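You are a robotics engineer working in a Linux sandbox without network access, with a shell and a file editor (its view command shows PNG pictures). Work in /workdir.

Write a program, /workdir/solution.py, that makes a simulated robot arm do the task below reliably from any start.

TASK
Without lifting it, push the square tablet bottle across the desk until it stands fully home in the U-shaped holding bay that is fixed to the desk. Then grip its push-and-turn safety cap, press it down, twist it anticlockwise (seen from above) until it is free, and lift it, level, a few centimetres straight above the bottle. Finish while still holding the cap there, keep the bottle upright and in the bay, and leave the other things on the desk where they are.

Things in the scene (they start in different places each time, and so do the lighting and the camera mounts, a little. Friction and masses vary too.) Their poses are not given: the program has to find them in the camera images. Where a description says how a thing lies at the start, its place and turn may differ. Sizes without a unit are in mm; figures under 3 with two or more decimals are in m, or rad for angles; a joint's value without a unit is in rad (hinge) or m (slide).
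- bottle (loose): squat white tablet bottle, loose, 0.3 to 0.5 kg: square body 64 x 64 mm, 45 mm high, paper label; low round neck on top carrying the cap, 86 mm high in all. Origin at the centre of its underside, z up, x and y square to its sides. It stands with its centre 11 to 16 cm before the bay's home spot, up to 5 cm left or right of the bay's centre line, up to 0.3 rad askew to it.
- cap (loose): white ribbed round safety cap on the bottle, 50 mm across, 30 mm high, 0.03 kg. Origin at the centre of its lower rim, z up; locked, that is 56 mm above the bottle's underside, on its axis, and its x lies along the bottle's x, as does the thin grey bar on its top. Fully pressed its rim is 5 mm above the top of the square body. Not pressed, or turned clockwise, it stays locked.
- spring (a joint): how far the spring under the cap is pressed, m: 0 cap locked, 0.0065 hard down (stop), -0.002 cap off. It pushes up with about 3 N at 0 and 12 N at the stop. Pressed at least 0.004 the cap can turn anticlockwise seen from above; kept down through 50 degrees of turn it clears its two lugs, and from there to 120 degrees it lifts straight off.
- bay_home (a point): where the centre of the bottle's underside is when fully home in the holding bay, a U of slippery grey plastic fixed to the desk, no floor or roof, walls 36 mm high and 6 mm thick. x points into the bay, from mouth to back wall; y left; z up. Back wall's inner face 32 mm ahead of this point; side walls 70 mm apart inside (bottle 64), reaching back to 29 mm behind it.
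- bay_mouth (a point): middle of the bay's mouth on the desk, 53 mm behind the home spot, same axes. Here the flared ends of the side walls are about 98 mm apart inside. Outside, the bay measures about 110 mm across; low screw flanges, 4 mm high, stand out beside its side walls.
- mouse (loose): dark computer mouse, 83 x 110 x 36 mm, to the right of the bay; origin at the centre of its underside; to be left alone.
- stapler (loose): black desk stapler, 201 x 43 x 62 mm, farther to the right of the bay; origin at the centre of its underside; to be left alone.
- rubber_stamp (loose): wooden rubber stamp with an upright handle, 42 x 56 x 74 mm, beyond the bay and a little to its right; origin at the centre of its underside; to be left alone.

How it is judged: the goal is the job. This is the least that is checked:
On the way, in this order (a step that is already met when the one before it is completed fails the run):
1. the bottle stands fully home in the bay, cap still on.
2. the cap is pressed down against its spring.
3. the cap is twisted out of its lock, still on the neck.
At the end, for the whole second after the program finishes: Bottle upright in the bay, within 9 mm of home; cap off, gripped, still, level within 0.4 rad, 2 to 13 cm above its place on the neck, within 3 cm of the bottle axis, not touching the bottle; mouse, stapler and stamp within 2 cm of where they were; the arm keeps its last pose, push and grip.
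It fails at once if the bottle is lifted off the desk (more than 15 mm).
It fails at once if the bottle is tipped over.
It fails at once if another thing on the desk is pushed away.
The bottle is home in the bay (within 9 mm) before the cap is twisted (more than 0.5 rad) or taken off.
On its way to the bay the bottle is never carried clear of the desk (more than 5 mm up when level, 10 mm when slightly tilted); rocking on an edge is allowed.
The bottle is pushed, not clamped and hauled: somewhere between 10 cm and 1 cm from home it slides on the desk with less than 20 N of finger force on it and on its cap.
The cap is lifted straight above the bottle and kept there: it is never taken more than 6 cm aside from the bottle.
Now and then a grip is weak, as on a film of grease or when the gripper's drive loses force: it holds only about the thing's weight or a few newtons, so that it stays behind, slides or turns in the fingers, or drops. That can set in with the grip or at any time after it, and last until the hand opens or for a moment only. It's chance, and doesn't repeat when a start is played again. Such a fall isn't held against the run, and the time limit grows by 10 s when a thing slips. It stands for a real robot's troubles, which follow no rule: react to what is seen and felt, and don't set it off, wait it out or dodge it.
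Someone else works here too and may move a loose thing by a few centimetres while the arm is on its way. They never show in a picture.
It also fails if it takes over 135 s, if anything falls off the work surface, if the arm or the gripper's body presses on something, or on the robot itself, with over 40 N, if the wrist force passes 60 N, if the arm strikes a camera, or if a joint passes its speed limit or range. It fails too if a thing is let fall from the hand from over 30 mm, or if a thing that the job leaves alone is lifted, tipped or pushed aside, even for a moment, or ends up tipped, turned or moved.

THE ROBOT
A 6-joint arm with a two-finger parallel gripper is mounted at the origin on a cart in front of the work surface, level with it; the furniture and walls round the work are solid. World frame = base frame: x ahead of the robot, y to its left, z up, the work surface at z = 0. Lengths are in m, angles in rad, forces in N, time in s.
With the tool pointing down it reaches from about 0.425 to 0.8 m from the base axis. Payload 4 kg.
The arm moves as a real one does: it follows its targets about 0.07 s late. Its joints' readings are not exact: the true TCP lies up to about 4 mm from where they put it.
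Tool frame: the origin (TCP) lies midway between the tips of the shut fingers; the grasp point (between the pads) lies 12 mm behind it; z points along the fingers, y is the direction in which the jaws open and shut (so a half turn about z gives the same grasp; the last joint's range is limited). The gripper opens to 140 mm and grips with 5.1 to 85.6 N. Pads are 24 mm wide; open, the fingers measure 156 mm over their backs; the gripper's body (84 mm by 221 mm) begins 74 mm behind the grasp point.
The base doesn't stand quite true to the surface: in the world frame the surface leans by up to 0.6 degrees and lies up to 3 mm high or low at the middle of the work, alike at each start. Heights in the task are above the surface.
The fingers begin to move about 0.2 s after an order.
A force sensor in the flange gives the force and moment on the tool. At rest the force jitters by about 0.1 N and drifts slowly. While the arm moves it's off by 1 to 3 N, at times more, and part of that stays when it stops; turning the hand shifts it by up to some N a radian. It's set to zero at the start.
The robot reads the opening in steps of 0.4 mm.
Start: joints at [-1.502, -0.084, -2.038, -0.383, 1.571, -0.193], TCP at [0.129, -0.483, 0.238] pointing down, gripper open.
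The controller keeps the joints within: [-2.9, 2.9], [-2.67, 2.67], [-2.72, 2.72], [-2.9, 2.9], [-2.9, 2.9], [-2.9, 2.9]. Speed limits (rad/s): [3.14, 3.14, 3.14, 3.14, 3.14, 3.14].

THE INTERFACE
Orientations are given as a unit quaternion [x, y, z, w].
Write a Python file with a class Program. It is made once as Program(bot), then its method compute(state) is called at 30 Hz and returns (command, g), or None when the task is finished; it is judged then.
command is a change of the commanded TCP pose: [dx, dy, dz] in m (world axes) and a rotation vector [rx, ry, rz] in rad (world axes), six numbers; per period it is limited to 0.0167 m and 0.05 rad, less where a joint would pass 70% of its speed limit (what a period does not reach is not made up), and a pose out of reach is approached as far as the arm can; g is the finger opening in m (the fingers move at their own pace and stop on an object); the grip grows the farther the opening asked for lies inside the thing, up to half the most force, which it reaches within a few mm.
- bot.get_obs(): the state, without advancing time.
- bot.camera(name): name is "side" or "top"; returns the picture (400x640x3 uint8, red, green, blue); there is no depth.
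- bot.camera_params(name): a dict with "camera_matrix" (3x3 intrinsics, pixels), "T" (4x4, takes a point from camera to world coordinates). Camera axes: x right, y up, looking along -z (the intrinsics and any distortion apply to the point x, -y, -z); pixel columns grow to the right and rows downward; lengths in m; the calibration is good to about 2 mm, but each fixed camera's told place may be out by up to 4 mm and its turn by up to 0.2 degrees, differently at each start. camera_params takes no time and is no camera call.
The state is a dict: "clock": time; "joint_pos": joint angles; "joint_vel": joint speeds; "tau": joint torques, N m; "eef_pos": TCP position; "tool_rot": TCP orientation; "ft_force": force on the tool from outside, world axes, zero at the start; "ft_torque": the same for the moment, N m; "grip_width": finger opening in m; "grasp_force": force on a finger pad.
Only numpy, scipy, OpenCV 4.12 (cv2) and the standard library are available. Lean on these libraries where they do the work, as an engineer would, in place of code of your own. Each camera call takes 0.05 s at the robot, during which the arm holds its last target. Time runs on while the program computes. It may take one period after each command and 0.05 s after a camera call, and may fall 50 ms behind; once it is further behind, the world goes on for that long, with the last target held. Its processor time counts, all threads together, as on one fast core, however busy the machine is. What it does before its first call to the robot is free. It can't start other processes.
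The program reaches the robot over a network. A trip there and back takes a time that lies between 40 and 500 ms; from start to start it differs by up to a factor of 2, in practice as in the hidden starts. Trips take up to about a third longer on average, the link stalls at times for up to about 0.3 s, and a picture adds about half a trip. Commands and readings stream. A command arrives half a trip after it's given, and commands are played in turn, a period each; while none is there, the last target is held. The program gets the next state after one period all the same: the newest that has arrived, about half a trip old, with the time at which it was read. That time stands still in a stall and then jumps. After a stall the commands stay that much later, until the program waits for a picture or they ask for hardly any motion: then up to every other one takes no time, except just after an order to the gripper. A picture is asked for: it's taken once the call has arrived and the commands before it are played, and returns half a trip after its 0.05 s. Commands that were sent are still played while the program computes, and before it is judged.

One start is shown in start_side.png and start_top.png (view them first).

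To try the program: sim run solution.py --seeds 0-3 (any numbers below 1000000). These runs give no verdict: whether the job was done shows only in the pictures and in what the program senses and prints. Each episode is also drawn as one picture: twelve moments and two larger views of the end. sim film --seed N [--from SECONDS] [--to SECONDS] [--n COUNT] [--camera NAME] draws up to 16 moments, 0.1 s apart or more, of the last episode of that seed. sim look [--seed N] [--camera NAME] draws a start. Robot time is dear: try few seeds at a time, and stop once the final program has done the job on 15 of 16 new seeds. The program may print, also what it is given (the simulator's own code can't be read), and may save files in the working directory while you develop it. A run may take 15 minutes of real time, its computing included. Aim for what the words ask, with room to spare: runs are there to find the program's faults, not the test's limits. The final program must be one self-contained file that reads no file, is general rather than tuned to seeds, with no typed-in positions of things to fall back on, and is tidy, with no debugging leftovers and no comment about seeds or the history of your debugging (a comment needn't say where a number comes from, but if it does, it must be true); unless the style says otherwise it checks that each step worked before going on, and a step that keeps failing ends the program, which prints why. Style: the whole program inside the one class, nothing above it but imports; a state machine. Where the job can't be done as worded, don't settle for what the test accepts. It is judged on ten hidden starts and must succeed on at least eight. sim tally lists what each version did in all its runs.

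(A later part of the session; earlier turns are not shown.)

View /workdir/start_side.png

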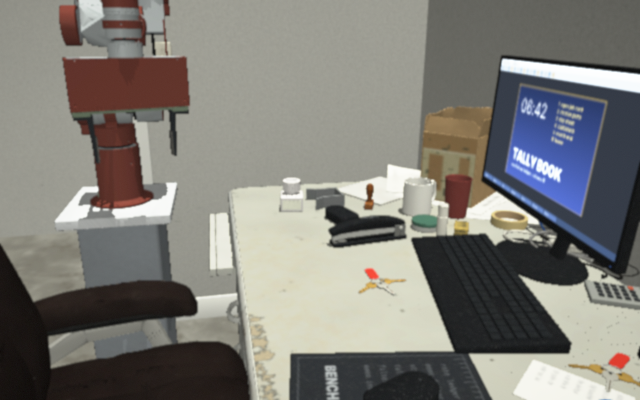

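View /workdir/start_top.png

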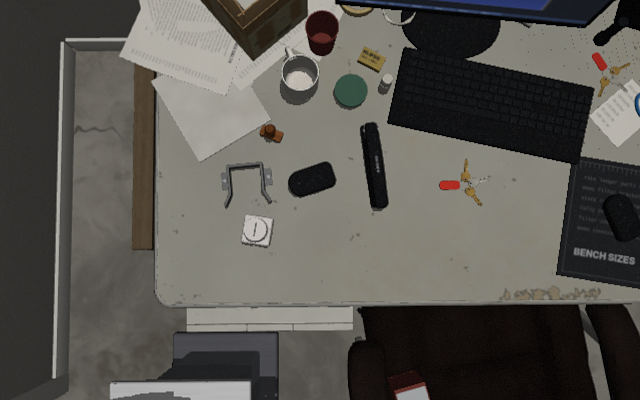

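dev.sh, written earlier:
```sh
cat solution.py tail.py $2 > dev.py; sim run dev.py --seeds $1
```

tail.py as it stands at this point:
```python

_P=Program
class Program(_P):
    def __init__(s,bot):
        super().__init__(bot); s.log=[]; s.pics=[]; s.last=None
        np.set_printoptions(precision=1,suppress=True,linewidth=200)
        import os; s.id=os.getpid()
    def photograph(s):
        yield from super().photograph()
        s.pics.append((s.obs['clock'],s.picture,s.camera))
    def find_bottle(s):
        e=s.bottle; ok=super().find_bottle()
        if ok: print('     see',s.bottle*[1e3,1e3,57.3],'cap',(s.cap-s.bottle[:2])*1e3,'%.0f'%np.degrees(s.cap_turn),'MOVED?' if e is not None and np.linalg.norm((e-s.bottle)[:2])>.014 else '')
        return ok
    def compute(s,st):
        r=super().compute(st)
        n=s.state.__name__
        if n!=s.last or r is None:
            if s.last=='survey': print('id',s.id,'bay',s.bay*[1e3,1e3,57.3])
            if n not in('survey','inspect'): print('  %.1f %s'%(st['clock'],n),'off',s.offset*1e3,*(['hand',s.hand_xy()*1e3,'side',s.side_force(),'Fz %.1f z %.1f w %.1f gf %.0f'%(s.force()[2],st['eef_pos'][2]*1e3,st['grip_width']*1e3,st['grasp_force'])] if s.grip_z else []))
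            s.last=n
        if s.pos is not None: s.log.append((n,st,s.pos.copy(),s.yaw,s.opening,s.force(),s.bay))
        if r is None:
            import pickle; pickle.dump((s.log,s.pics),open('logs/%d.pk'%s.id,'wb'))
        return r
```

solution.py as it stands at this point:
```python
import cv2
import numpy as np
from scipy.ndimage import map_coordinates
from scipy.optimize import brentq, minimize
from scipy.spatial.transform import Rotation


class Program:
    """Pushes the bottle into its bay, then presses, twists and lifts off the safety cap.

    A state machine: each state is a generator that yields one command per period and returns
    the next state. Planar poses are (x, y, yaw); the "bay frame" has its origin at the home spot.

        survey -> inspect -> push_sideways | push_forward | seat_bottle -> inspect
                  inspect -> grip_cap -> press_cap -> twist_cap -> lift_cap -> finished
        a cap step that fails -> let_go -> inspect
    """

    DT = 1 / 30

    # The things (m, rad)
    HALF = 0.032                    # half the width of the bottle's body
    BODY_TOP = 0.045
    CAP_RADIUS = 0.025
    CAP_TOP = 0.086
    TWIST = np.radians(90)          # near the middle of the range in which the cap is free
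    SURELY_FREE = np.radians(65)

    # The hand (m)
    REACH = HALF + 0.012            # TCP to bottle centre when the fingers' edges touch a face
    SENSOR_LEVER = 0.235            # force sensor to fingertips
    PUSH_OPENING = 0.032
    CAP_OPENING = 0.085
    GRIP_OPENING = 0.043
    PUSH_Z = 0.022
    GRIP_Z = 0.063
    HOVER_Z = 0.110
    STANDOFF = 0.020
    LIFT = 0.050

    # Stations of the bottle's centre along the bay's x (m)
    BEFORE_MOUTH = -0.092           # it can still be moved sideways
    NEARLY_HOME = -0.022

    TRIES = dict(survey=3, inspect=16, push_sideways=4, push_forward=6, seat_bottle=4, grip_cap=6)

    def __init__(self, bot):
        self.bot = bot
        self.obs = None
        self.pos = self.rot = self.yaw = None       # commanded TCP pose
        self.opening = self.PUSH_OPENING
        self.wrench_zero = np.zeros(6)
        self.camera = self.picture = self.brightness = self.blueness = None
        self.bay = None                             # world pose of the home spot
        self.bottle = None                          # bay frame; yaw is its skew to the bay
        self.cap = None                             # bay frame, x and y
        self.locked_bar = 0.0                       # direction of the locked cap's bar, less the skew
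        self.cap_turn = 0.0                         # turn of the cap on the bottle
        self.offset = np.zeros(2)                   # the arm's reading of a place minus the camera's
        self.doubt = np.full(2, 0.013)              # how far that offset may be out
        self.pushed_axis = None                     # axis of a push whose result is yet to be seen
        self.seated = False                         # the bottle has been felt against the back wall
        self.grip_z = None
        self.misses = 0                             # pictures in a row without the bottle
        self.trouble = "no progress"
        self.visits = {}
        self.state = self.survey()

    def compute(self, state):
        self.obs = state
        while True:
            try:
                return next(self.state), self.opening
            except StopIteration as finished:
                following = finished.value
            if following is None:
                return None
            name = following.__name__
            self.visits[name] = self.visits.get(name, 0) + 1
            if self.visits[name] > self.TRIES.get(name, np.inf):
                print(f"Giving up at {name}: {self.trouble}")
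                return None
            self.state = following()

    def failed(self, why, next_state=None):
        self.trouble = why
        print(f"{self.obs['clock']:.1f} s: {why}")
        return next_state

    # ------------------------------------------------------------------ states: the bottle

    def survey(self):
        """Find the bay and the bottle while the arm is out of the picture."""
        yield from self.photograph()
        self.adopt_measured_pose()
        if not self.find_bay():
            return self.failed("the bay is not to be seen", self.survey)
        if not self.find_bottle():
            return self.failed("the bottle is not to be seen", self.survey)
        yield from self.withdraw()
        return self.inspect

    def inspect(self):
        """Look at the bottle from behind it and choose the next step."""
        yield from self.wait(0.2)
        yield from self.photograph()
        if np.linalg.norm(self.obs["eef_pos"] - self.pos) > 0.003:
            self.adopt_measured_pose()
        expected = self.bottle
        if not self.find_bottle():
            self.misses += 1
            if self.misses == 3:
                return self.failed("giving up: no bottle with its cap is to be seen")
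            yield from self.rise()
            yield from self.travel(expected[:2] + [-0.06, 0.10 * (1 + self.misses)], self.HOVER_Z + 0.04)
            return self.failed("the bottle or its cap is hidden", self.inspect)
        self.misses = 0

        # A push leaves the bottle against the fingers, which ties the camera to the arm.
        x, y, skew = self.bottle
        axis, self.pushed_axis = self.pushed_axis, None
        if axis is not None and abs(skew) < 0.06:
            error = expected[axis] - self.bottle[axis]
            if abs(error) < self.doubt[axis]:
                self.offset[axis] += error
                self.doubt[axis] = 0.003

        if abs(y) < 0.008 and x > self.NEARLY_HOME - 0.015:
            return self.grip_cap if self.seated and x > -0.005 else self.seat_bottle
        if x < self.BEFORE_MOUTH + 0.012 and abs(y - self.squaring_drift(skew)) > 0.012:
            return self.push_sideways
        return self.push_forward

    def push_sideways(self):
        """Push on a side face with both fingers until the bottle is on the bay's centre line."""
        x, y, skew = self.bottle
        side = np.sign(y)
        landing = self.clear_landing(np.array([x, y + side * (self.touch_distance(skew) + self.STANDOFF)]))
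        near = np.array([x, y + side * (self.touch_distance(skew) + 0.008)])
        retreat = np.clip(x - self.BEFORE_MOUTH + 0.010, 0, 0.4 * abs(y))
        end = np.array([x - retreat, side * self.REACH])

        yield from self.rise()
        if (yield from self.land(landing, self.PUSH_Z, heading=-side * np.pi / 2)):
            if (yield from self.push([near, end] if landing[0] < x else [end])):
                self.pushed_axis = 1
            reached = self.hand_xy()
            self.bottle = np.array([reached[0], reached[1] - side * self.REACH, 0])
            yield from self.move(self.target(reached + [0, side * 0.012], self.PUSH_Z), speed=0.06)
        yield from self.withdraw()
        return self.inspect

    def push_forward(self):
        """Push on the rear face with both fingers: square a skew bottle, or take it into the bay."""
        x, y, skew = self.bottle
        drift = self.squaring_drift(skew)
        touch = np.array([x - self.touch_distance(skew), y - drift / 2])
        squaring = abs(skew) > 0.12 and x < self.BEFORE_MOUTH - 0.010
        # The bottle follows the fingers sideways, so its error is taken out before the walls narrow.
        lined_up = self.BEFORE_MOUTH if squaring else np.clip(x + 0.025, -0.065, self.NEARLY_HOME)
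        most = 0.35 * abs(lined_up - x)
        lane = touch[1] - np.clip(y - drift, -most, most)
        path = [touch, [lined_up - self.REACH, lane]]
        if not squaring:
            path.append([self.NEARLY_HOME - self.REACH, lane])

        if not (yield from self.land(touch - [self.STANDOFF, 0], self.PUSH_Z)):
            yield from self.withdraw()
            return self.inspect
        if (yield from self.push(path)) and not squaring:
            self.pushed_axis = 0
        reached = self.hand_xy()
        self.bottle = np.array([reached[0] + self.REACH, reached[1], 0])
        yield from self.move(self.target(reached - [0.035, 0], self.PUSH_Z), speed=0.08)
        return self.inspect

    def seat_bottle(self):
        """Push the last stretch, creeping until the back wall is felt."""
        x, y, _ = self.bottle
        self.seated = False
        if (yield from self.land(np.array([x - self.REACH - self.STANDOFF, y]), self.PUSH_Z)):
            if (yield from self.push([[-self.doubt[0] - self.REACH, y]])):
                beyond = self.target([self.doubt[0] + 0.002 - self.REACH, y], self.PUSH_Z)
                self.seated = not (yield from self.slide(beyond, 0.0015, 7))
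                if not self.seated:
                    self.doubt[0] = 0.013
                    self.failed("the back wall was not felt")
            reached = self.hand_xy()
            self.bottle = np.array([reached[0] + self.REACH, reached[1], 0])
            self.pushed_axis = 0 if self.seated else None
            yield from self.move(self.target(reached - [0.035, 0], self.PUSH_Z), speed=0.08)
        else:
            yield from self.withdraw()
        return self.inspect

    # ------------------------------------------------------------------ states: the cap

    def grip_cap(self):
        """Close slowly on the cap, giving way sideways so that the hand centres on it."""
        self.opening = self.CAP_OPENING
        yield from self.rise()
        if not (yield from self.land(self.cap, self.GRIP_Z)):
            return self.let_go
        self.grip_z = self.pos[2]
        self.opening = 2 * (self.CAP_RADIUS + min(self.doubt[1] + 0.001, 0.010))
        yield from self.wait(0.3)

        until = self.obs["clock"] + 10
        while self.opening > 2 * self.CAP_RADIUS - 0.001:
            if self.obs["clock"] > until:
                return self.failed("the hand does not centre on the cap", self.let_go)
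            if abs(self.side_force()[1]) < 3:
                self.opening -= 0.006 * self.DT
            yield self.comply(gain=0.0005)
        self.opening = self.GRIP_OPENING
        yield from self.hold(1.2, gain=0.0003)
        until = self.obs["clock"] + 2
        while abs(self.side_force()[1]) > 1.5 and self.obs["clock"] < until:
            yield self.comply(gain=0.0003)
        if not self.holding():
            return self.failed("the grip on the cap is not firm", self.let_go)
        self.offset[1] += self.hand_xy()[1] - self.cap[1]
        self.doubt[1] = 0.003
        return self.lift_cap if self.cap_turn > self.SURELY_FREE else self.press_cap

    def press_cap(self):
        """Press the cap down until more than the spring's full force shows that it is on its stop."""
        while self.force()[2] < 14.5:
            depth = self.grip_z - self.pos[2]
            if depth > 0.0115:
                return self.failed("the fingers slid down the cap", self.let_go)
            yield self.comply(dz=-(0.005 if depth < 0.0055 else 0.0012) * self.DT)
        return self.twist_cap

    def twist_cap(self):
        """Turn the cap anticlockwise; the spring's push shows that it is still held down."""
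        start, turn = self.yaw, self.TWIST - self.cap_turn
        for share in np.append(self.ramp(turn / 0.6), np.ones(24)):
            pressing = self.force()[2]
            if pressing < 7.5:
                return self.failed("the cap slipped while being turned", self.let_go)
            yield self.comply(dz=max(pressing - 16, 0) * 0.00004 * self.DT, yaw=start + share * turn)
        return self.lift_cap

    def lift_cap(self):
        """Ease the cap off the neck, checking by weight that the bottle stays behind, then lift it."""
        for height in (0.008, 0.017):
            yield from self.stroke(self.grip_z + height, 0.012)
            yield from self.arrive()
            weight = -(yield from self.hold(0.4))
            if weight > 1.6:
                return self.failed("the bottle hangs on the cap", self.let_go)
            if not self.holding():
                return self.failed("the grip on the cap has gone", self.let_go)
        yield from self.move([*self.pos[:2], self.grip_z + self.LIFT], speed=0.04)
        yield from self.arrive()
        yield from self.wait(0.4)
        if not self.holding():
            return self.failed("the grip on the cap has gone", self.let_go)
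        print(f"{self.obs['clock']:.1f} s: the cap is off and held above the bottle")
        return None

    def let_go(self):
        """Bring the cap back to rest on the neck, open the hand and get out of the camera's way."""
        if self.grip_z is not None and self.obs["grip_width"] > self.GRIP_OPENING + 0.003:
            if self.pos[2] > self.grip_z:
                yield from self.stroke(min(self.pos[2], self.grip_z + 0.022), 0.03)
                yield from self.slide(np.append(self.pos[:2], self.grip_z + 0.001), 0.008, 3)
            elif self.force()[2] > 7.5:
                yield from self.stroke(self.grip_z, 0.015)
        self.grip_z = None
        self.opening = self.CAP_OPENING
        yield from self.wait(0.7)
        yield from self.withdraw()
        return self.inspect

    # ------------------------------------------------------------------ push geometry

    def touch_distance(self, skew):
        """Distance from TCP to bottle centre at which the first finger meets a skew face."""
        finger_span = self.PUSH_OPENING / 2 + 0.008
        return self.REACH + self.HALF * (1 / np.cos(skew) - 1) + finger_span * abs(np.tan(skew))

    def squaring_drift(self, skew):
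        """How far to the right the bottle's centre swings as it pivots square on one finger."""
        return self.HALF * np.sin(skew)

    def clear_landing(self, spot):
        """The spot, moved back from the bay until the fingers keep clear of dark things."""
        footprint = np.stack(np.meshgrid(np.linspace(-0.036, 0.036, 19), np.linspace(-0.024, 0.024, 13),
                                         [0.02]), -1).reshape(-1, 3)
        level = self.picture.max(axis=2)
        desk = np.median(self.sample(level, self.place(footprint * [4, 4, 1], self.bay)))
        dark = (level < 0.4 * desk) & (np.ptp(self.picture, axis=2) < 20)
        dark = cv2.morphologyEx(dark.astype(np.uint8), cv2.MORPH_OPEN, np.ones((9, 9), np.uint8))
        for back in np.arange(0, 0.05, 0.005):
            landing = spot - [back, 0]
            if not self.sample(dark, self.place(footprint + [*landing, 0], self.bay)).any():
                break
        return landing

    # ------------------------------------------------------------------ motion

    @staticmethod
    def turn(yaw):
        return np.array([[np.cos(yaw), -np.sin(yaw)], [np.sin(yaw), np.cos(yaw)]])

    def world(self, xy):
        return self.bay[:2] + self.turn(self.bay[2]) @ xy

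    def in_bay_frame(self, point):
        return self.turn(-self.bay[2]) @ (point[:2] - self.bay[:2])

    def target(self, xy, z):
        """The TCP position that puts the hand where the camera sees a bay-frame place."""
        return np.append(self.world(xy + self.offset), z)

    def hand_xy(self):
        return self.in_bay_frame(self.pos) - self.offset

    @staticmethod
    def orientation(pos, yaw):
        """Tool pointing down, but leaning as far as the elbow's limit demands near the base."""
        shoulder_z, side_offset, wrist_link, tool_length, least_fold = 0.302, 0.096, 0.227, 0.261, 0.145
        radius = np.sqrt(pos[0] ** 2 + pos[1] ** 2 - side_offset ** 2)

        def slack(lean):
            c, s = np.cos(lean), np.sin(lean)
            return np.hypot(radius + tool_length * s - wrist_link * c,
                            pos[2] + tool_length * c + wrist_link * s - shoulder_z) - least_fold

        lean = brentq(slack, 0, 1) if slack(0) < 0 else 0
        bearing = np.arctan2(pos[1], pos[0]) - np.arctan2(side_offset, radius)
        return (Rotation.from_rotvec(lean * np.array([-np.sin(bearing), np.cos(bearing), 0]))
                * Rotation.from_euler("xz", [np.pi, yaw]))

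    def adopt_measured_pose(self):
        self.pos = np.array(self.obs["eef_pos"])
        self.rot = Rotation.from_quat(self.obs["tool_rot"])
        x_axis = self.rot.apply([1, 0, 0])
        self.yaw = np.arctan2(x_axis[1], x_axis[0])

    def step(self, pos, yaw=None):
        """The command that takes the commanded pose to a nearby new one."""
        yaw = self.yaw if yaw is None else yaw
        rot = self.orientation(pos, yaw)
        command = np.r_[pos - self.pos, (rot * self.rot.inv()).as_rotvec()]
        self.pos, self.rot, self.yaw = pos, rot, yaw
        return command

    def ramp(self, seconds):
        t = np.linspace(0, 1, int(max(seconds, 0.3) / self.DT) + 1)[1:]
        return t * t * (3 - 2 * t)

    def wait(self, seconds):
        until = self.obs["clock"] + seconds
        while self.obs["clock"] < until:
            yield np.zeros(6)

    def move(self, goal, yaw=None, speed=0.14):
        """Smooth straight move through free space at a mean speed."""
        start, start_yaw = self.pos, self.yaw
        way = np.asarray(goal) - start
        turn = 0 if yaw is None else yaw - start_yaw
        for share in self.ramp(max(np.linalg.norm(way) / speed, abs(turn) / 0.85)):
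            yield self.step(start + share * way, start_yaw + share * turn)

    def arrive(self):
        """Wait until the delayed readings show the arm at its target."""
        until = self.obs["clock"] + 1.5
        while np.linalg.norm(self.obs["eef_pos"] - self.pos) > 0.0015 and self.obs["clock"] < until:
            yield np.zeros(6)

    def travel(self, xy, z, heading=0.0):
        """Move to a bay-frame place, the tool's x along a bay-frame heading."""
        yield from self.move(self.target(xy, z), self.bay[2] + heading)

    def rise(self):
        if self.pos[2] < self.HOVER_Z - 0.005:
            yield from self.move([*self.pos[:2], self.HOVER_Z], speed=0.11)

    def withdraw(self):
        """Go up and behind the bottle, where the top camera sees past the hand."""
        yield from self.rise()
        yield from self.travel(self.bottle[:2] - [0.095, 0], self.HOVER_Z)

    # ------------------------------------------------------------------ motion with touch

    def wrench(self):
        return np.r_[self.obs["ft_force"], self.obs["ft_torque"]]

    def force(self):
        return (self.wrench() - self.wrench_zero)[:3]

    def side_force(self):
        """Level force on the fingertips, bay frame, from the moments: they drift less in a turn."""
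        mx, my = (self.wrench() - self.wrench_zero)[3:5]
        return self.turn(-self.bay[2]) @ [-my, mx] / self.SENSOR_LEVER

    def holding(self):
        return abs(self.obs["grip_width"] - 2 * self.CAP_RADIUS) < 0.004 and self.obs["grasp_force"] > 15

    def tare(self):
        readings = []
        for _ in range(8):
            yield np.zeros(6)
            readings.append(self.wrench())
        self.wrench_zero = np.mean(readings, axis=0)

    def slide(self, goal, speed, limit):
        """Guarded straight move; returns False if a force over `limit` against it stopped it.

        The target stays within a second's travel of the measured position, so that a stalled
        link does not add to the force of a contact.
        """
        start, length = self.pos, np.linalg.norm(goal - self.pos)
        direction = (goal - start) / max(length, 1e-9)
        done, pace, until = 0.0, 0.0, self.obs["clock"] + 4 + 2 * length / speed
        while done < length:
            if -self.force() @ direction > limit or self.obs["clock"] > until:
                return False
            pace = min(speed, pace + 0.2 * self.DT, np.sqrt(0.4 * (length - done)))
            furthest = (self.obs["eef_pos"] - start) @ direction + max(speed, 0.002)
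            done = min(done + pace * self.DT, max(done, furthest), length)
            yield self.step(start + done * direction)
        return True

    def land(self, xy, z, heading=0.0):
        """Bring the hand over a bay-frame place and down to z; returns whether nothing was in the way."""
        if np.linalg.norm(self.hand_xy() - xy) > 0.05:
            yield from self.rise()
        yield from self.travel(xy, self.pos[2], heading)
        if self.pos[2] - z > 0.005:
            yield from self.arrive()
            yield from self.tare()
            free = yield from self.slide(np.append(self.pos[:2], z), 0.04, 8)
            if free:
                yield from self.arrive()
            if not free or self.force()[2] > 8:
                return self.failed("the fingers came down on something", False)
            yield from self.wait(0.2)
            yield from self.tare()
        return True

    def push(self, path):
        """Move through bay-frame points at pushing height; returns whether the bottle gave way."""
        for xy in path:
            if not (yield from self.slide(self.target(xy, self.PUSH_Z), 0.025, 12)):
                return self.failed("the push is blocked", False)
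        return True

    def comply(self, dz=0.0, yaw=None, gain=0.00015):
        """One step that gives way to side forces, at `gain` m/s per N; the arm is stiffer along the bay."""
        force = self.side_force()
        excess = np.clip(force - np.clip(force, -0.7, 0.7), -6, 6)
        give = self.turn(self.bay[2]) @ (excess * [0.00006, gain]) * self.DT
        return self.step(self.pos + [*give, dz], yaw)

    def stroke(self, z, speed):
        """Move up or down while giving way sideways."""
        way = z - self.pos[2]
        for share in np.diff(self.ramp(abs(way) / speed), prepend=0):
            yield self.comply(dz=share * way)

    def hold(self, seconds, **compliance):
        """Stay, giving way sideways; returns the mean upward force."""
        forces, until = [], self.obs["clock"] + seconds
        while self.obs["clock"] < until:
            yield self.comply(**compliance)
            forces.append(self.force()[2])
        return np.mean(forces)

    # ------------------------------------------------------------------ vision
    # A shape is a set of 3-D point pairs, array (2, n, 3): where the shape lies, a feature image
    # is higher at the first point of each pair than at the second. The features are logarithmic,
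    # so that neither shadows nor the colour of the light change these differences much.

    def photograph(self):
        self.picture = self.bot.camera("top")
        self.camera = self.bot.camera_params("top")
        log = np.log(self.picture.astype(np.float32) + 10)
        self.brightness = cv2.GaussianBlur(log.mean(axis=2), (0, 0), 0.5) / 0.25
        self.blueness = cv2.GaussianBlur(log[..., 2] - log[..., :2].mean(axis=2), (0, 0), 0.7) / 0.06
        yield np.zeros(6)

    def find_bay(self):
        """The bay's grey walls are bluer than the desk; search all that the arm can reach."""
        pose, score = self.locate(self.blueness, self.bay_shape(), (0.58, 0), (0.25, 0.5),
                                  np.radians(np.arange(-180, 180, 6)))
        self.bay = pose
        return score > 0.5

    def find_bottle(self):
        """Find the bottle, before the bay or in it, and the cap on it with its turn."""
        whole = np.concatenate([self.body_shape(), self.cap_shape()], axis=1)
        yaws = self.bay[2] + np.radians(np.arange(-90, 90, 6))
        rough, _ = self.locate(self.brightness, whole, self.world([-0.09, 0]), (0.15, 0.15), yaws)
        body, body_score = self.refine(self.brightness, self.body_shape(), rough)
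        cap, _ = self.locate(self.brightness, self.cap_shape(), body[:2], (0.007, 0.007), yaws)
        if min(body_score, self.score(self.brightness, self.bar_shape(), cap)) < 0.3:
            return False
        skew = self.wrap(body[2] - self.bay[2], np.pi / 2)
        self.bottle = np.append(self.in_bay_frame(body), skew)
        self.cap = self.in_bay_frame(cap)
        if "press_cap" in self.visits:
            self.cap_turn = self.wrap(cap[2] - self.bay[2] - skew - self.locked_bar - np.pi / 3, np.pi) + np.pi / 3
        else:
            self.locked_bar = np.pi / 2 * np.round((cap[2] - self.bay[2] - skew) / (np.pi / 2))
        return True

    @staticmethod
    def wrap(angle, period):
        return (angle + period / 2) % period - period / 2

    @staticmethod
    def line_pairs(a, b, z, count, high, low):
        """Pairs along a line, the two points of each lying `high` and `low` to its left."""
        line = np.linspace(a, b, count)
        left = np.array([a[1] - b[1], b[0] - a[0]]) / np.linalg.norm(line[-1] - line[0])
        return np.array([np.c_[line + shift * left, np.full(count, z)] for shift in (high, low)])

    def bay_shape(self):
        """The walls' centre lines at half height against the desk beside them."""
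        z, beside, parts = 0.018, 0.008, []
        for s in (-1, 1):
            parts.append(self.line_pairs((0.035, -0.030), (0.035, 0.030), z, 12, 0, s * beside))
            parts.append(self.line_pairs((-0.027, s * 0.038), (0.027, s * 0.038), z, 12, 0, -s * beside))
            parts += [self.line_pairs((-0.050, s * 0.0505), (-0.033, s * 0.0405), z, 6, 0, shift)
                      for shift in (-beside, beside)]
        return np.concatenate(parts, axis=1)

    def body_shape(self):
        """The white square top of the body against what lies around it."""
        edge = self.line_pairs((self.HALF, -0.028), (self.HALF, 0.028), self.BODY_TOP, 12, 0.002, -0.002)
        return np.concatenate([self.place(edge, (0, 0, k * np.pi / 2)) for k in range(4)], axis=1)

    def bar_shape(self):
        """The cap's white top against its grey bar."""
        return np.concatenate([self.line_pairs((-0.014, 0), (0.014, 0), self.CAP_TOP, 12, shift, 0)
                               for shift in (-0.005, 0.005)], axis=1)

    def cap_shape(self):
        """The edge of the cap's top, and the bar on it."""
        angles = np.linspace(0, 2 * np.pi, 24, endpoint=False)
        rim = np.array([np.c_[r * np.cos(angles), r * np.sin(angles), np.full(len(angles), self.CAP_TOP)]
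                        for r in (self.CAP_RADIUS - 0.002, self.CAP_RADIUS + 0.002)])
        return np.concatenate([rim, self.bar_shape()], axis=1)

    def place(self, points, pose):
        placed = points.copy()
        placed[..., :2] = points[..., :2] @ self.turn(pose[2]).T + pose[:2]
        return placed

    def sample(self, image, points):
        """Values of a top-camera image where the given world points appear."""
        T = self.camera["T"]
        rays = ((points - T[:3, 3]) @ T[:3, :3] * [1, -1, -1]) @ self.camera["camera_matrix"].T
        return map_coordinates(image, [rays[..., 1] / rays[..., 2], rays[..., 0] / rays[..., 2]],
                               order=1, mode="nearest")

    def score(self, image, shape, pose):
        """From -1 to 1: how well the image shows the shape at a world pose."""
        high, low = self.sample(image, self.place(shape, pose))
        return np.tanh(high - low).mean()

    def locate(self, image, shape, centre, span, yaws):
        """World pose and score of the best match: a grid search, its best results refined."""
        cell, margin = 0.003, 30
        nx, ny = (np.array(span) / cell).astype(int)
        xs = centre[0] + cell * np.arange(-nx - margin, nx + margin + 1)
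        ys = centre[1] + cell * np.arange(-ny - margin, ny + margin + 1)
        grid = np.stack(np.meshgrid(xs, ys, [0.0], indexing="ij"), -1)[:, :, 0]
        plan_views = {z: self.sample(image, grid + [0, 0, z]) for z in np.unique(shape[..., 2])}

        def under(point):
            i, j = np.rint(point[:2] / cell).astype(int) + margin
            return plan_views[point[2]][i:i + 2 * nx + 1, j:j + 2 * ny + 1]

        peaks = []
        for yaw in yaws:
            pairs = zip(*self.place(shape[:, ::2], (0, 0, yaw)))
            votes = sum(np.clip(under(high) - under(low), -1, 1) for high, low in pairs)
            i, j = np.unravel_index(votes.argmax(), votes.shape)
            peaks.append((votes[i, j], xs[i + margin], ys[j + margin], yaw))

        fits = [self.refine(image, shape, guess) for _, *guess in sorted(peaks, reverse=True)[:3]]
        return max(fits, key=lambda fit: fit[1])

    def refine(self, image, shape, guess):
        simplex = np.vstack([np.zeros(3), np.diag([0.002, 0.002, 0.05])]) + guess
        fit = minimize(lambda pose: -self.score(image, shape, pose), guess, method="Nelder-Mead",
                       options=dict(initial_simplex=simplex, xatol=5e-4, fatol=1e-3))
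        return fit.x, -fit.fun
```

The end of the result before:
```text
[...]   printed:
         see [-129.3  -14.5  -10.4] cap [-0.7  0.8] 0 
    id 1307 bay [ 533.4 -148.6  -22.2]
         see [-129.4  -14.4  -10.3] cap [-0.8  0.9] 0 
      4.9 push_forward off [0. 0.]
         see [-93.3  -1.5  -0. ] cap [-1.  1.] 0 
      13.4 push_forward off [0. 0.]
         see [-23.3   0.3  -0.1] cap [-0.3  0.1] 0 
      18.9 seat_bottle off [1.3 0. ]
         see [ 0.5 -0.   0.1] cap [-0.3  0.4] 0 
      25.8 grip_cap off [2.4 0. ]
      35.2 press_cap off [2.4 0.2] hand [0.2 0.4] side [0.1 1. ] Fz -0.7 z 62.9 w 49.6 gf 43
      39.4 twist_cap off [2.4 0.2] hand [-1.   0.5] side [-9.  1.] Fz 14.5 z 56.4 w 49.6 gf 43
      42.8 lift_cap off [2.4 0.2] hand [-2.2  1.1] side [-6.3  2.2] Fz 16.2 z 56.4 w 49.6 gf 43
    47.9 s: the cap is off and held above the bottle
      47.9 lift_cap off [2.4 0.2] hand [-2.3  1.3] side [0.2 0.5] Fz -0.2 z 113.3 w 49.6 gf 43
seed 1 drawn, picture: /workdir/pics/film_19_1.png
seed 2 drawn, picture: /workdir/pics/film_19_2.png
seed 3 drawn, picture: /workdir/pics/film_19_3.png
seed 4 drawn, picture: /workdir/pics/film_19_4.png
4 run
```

```bash
cd /workdir; python3 plot.py 1308 27 57; cp m.png m2.png;  python3 plot.py 1305 4 47
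```

View /workdir/m2.png

View /workdir/m.png

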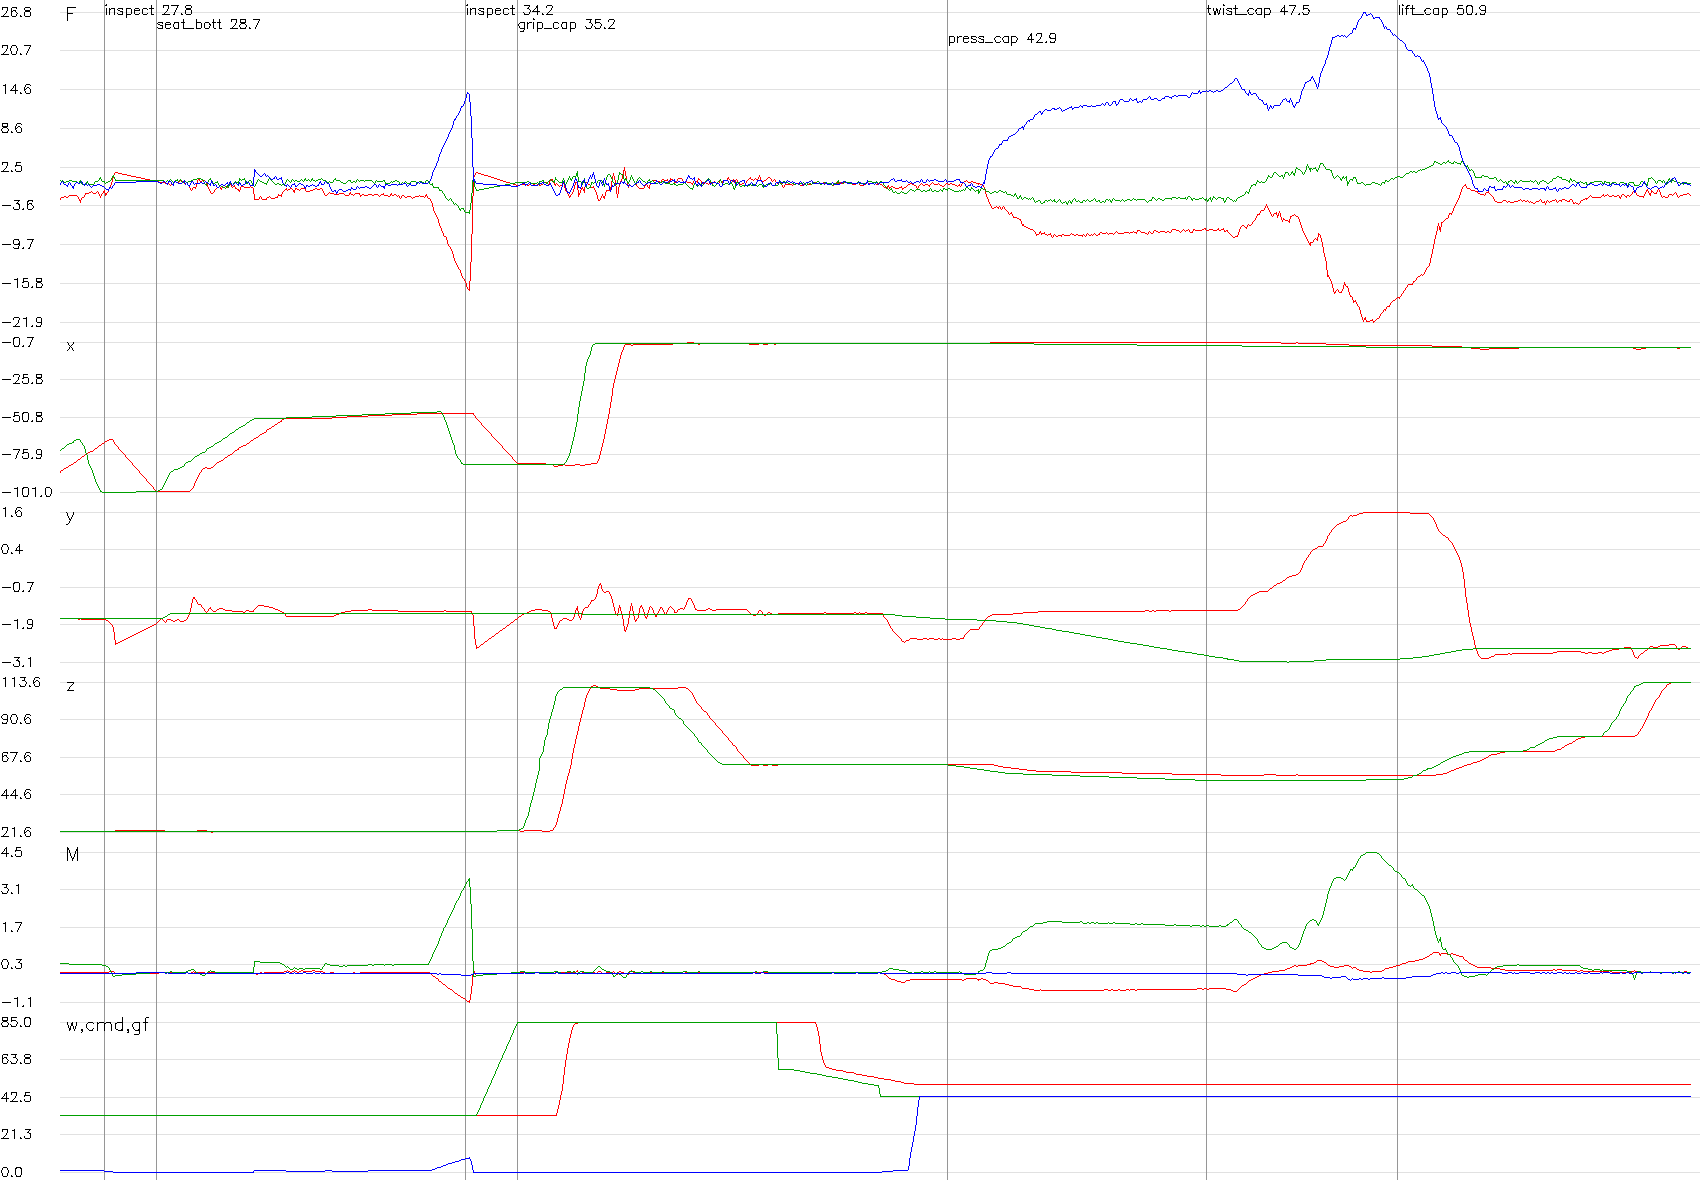

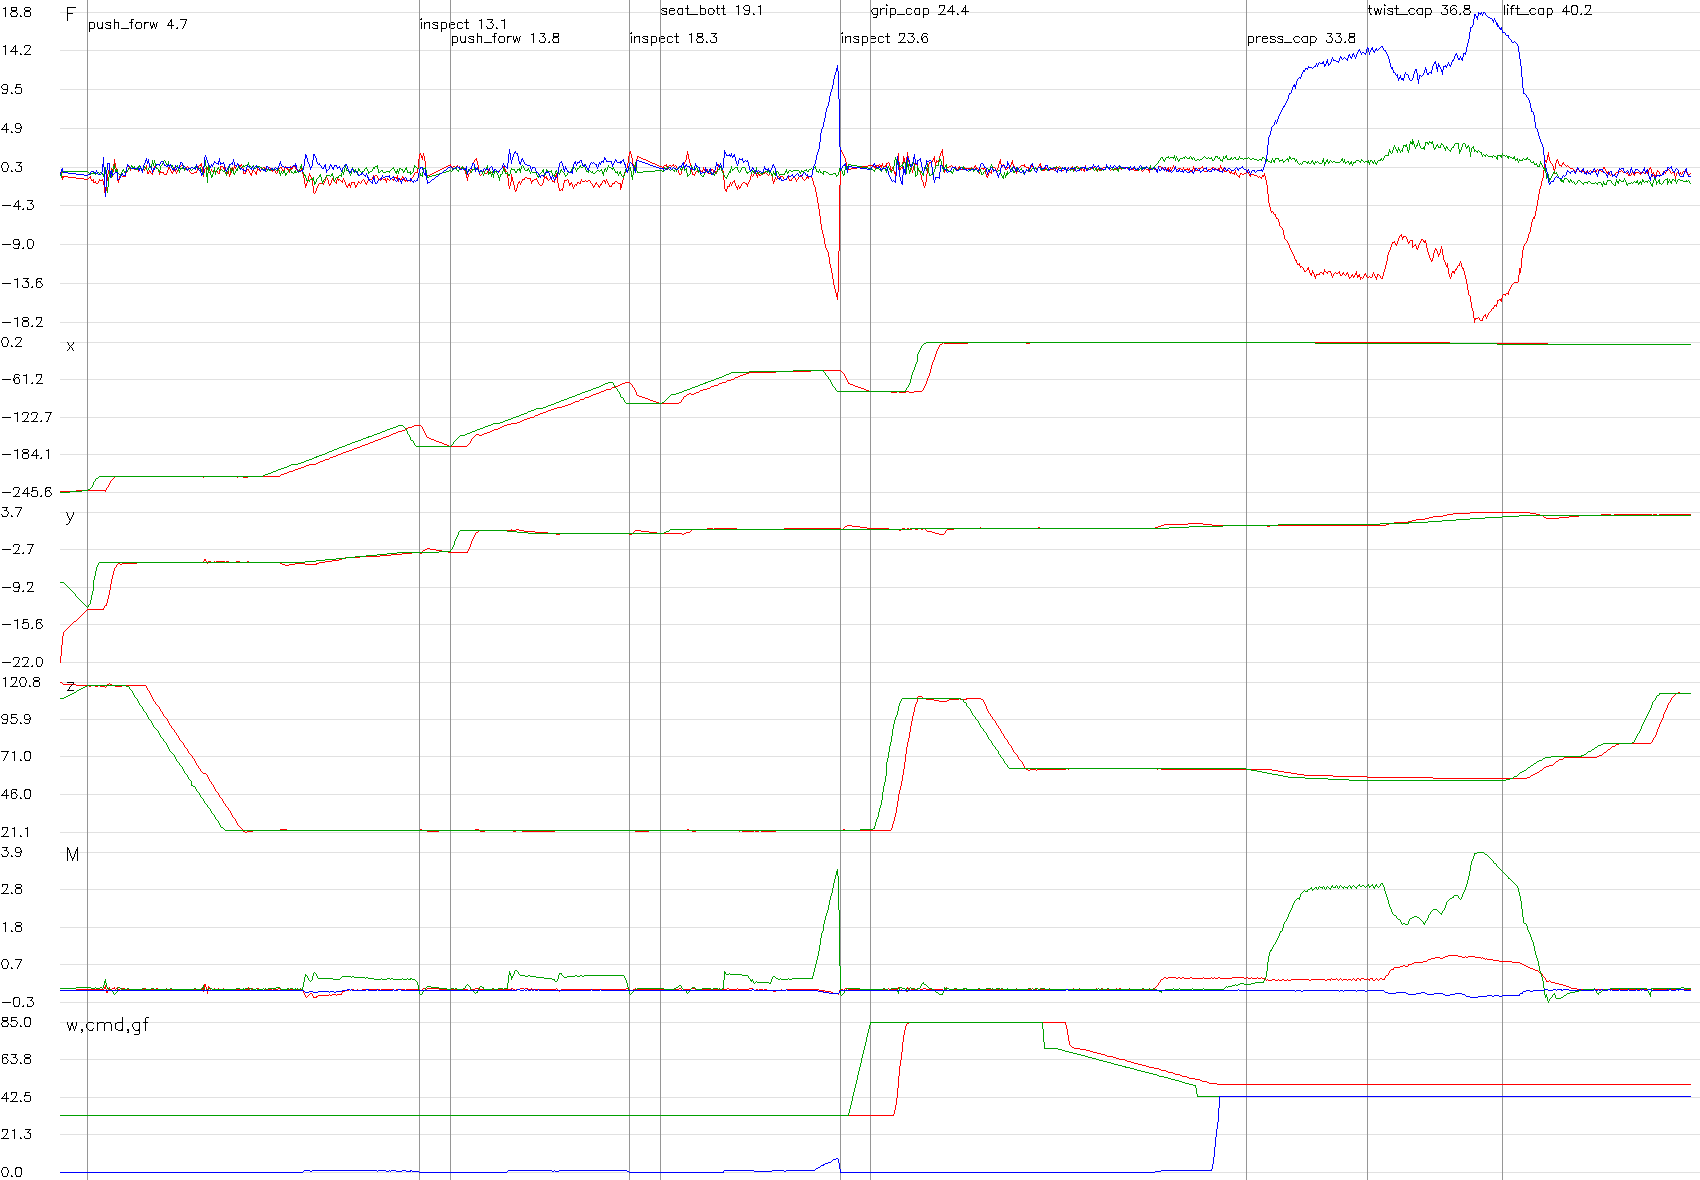

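```bash
cd /workdir; python3 -c "
import pickle,numpy as np
np.set_printoptions(precision=3,suppress=True,linewidth=200)
for i in(1304,1305,1307,1308):
  log,p=pickle.load(open('logs/%d.pk'%i,'rb'))
  k=[j for j,l in enumerate(log) if l[0]=='press_cap']; k=np.arange(k[0],k[-1]+12)
  G=lambda f:np.array([f(l) for l in log]); P=G(lambda l:l[1]['eef_pos']);C=G(lambda l:l[2]);F=G(lambda l:l[5]); M=G(lambda l:l[1]['ft_torque'])
  q=log[k[0]][1]['joint_pos'][0];c,s=np.cos(q),np.sin(q);R=np.array([[c,-s,0],[s,c,0],[0,0,1]])
  best=[]
  for lag in range(8,30):
    D=(P[k]-C[k-lag])@R*1e3;A=np.c_[F[k]@R,np.ones(len(k))];x,res,*_=np.linalg.lstsq(A,D,rcond=None);best.append((res.sum(),lag,x))
  b=min(best,key=lambda b:b[0]);print(i,q,log[-1][6][2],b[:2],'\n',b[2].T,'end',((P[k[-1]]-C[k[-1]-b[1]])@R*1e3),F[k[-1]]@R)
"
```

```text
1304 -0.40507580293803913 -0.02751553367973967 (np.float64(2.5107740115360304), 16) 
 [[ 0.278 -0.108  0.279 -0.349]
 [-0.06   0.008 -0.02  -0.177]
 [ 0.311 -0.006  0.336 -0.213]] end [1.537 0.047 2.056] [-11.367  -2.228  16.858]
1305 -0.4215212422123832 -0.38420613838043516 (np.float64(2.0103022102921644), 13) 
 [[ 0.212 -0.061  0.269  0.139]
 [-0.026  0.009 -0.031 -0.059]
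 [ 0.261 -0.151  0.354  0.365]] end [ 1.376 -0.177  2.121] [-12.777   0.63   14.507]
1307 -0.4440608029573572 -0.38699727819987156 (np.float64(3.6495881162128248), 15) 
 [[ 0.313  0.059  0.303 -0.012]
 [ 0.051  0.111  0.023  0.074]
 [ 0.309  0.054  0.325  0.076]] end [ 1.704 -0.016  2.307] [-12.315  -0.172  18.418]
1308 -0.43313981859219525 -0.6917812070637547 (np.float64(9.608219279123166), 17) 
 [[ 0.314 -0.01   0.297  0.211]
 [ 0.107  0.146  0.133 -0.259]
 [ 0.335  0.063  0.359  0.334]] end [2.164 0.827 3.031] [-8.142 -1.048 14.856]
```

```bash
cd /workdir; python3 - <<'E'
s=open('solution.py').read()
a=s.index('    def press_cap'); b=s.index('    def lift_cap')
s=s[:a]+'''    def press_cap(self):
        """Press the cap down until more than the spring's full force shows that it is on its stop."""
        while self.force()[2] < 14:
            depth = self.grip_z - self.obs["eef_pos"][2]
            slipping = depth > 0.003 and self.force()[2] < 0.5 * self.spring_force(depth)
            if slipping or self.load > 24:
                return self.failed("the fingers slid down the cap", self.let_go)
            yield self.comply(load=self.load + (6 if self.load < 12 else 2.5) * self.DT)
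        return self.twist_cap

    def twist_cap(self):
        """Turn the cap anticlockwise; the spring's push shows that it is still held down."""
        start, turn = self.yaw, self.TWIST - self.cap_turn
        for share in np.append(self.ramp(turn / 0.55), np.ones(24)):
            if self.force()[2] < 7.5:
                return self.failed("the cap slipped while being turned", self.let_go)
            if np.linalg.norm(self.force()) > 35:
                return self.failed("the cap jams", self.let_go)
            yield self.comply(yaw=start + share * turn)
        return self.lift_cap

'''+s[b:]
s=s.replace('''        for height in (0.008, 0.017):
''','''        yield from self.unload()
        for height in (0.008, 0.017):
''')
s=s.replace('''        if self.grip_z is not None and self.obs["grip_width"] > self.GRIP_OPENING + 0.003:
            if self.pos[2] > self.grip_z:
                yield from self.stroke(min(self.pos[2], self.grip_z + 0.022), 0.03)
                yield from self.slide(np.append(self.pos[:2], self.grip_z + 0.001), 0.008, 3)
            elif self.force()[2] > 7.5:
                yield from self.stroke(self.grip_z, 0.015)
''','''        yield from self.unload()
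        in_hand = self.obs["grip_width"] > self.GRIP_OPENING + 0.003
        if in_hand and self.grip_z is not None and self.pos[2] > self.grip_z + 0.003:
            yield from self.stroke(min(self.pos[2], self.grip_z + 0.022), 0.03)
            yield from self.slide(np.append(self.pos[:2], self.grip_z + 0.002), 0.008, 3)
''')
a=s.index('    def comply'); b=s.index('    def stroke')
s=s[:a]+'''    def spring_force(self, depth):
        return np.interp(depth, self.SPRING_DEPTHS, self.SPRING_FORCES)

    def press_shift(self, load):
        """Shift of the target that presses the cap straight down with `load` N, the arm's flex made up."""
        depth = np.interp(load, self.SPRING_FORCES, self.SPRING_DEPTHS)
        outward = self.turn(self.obs["joint_pos"][0])[:, 0]
        return -np.append(self.FLEX_OUT * load * outward, self.FLEX_UP * load + depth)

    def comply(self, dz=0.0, yaw=None, load=None, gain=0.00015):
        """One step that gives way to side forces, at `gain` m/s per N across the bay, less along it."""
        force = self.side_force()
        excess = np.clip(force - np.clip(force, -0.7, 0.7), -8, 8)
        shift = np.append(self.turn(self.bay[2]) @ (excess * [0.00005, gain]) * self.DT, dz)
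        if load is not None:
            shift += self.press_shift(load) - self.press_shift(self.load)
            self.load = load
        return self.step(self.pos + shift, yaw)

    def unload(self):
        while self.load > 0:
            yield self.comply(load=max(self.load - 14 * self.DT, 0))

'''+s[b:]
s=s.replace('''    TWIST =''','''    SPRING_DEPTHS = (0, 0.0065)
    SPRING_FORCES = (3, 12)
    TWIST =''').replace("# The things (m, rad)","# The things (m, N, rad)")
s=s.replace('''    PUSH_OPENING = 0.032''','''    FLEX_OUT = 0.00028              # the arm's give, away from the base, per N of upward load
    FLEX_UP = 0.00034               # and its give upward
    PUSH_OPENING = 0.032''')
s=s.replace('''        self.grip_z = None
        self.misses''','''        self.grip_z = None                          # TCP height at which the cap was gripped
        self.load = 0.0                             # force that the target is set to press with
        self.misses''')
s=s.replace('''            reached = self.hand_xy()
            self.bottle = np.array([reached[0] + self.REACH, reached[1], 0])
            self.pushed_axis = 0 if''','''            reached = self.in_bay_frame(self.obs["eef_pos"]) - self.offset
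            self.bottle = np.array([reached[0] + self.REACH, reached[1], 0])
            self.pushed_axis = 0 if''')
s=s.replace('''        self.cap = None                             # bay frame, x and y
''','').replace("        self.cap = self.in_bay_frame(cap)\n","").replace("self.land(self.cap,","self.land(self.bottle[:2],").replace("self.cap[1]","self.bottle[1]")
open('solution.py','w').write(s)
E
sed -i "s/'cap',(s.cap-s.bottle\[:2\])\*1e3,//" tail.py; sh dev.sh 5-8
```

```text
seed 5: ran (48.69 s, 0.16 s of it while the program computed)
  peaks (forces smoothed over 0.04 s; joint_speed as a share of its limit): {'wrist_N': 23.46, 'joint_speed': 0.26}
  printed:
         see [-152.   -12.9  -15.2] 0 
    id 1442 bay [568.4 -34.7 -20.2]
         see [-152.7  -12.9  -16.2] 0 
      5.4 push_forward off [0. 0.]
         see [-90.1  -0.3   0.7] 0 
      14.9 push_forward off [0. 0.]
         see [-19.9   0.5  -1.1] 0 
      20.4 seat_bottle off [-2.1  0. ]
         see [ 0.4 -0.3  0.2] 0 
      26.4 grip_cap off [-2.6  0. ]
      35.8 press_cap off [-2.6  0.2] hand [ 0.3 -0.3] side [0.1 1.3] Fz -1.0 z 62.8 w 49.6 gf 43
      38.1 twist_cap off [-2.6  0.2] hand [-3.2 -0.6] side [-2.7  0.5] Fz 15.3 z 56.3 w 49.6 gf 43
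      41.7 lift_cap off [-2.6  0.2] hand [-3.3 -0.6] side [1.1 0.1] Fz 15.1 z 56.4 w 49.6 gf 43
    47.0 s: the cap is off and held above the bottle
      47.0 lift_cap off [-2.6  0.2] hand [ 0.3 -0.2] side [ 0.5 -0.5] Fz -0.7 z 113.1 w 49.6 gf 43
seed 6: ran (57.18 s, 0.3 s of it while the program computed)
  peaks (forces smoothed over 0.04 s; joint_speed as a share of its limit): {'wrist_N': 21.04, 'joint_speed': 0.45}
  printed:
         see [-116.4   10.9   -6.4] 0 
    id 1441 bay [ 592.2 -175.   -20.5]
         see [-116.5   10.9   -6.4] 0 
      5.3 push_sideways off [0. 0.]
         see [-112.7   -4.3    0.5] 0 
      16.9 push_forward off [0.  4.3]
         see [-19.2   0.6   0.2] 0 
      27.8 seat_bottle off [-2.8  4.3]
         see [-0.8  0.3  0.5] 0 
      33.7 grip_cap off [-3.   4.3]
      43.5 press_cap off [-3.   2.9] hand [-0.9  0.3] side [ 0.1 -1.4] Fz 0.5 z 63.1 w 49.6 gf 43
      46.0 twist_cap off [-3.   2.9] hand [-4.5  0.6] side [0.5 1. ] Fz 14.0 z 56.5 w 49.6 gf 43
      49.7 lift_cap off [-3.   2.9] hand [-4.5  0.7] side [1.5 0.2] Fz 15.6 z 56.6 w 49.6 gf 43
    55.4 s: the cap is off and held above the bottle
      55.4 lift_cap off [-3.   2.9] hand [-0.8  0.4] side [-0.  -0.4] Fz -0.7 z 113.1 w 49.6 gf 43
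seed 7: ran (58.74 s, 0.38 s of it while the program computed)
  peaks (forces smoothed over 0.04 s; joint_speed as a share of its limit): {'wrist_N': 19.56, 'joint_speed': 0.42}
  printed:
         see [-142.5   36.5   10.7] 0 
    id 1440 bay [ 600.2 -154.2  -40.5]
         see [-142.5   36.6   10.7] 0 
      6.0 push_sideways off [0. 0.]
         see [-148.6   -0.9    0.1] 0 
      18.7 push_forward off [0.  0.9]
         see [-18.6   0.2  -0.1] 0 
      30.7 seat_bottle off [-3.4  0.9]
         see [0.5 0.3 0.1] 0 
      37.5 grip_cap off [-3.7  0.9]
      45.2 press_cap off [-3.7  0.8] hand [0.4 0.3] side [-0.4 -1.1] Fz 0.7 z 63.0 w 49.6 gf 43
      47.7 twist_cap off [-3.7  0.8] hand [-3.  -0.8] side [-1.6 -1.2] Fz 15.8 z 56.5 w 49.6 gf 43
      51.3 lift_cap off [-3.7  0.8] hand [-2.9 -0.9] side [ 2.2 -0.9] Fz 14.6 z 56.6 w 49.6 gf 43
    57.0 s: the cap is off and held above the bottle
      57.0 lift_cap off [-3.7  0.8] hand [0.7 0.1] side [-0.2 -0.1] Fz -0.5 z 113.1 w 49.6 gf 43
seed 8: ran (51.76 s, 0.27 s of it while the program computed)
  peaks (forces smoothed over 0.04 s; joint_speed as a share of its limit): {'wrist_N': 25.26, 'joint_speed': 0.38}
  printed:
         see [-130.6  -28.7   -5.3] 0 
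    id 1445 bay [ 508.7 -228.9    1.1]
         see [-130.6  -28.7   -5.3] 0 
      3.4 push_sideways off [0. 0.]
         see [-134.2   -2.9    0.6] 0 
      15.0 push_forward off [0.  2.9]
         see [-22.2   0.5  -0.4] 0 
      25.9 seat_bottle off [0.2 2.9]
         see [-1.   0.2  1.3] 0 
      31.9 grip_cap off [0.8 2.9]
      39.1 press_cap off [0.8 2.9] hand [-1.   0.2] side [-0.2  0.4] Fz 0.2 z 62.9 w 49.6 gf 43
      41.5 twist_cap off [0.8 2.9] hand [-3.9  2.3] side [-1.7  1.5] Fz 15.8 z 56.4 w 49.6 gf 43
      45.1 lift_cap off [0.8 2.9] hand [-4.   2.8] side [-0.5  1.3] Fz 19.0 z 56.4 w 49.6 gf 43
    50.1 s: the cap is off and held above the bottle
      50.1 lift_cap off [0.8 2.9] hand [-1.1  0.8] side [-0.   0.1] Fz -0.4 z 113.2 w 49.6 gf 43
seed 5 drawn, picture: /workdir/pics/film_23_5.png
seed 6 drawn, picture: /workdir/pics/film_23_6.png
seed 7 drawn, picture: /workdir/pics/film_23_7.png
seed 8 drawn, picture: /workdir/pics/film_23_8.png
4 run
```

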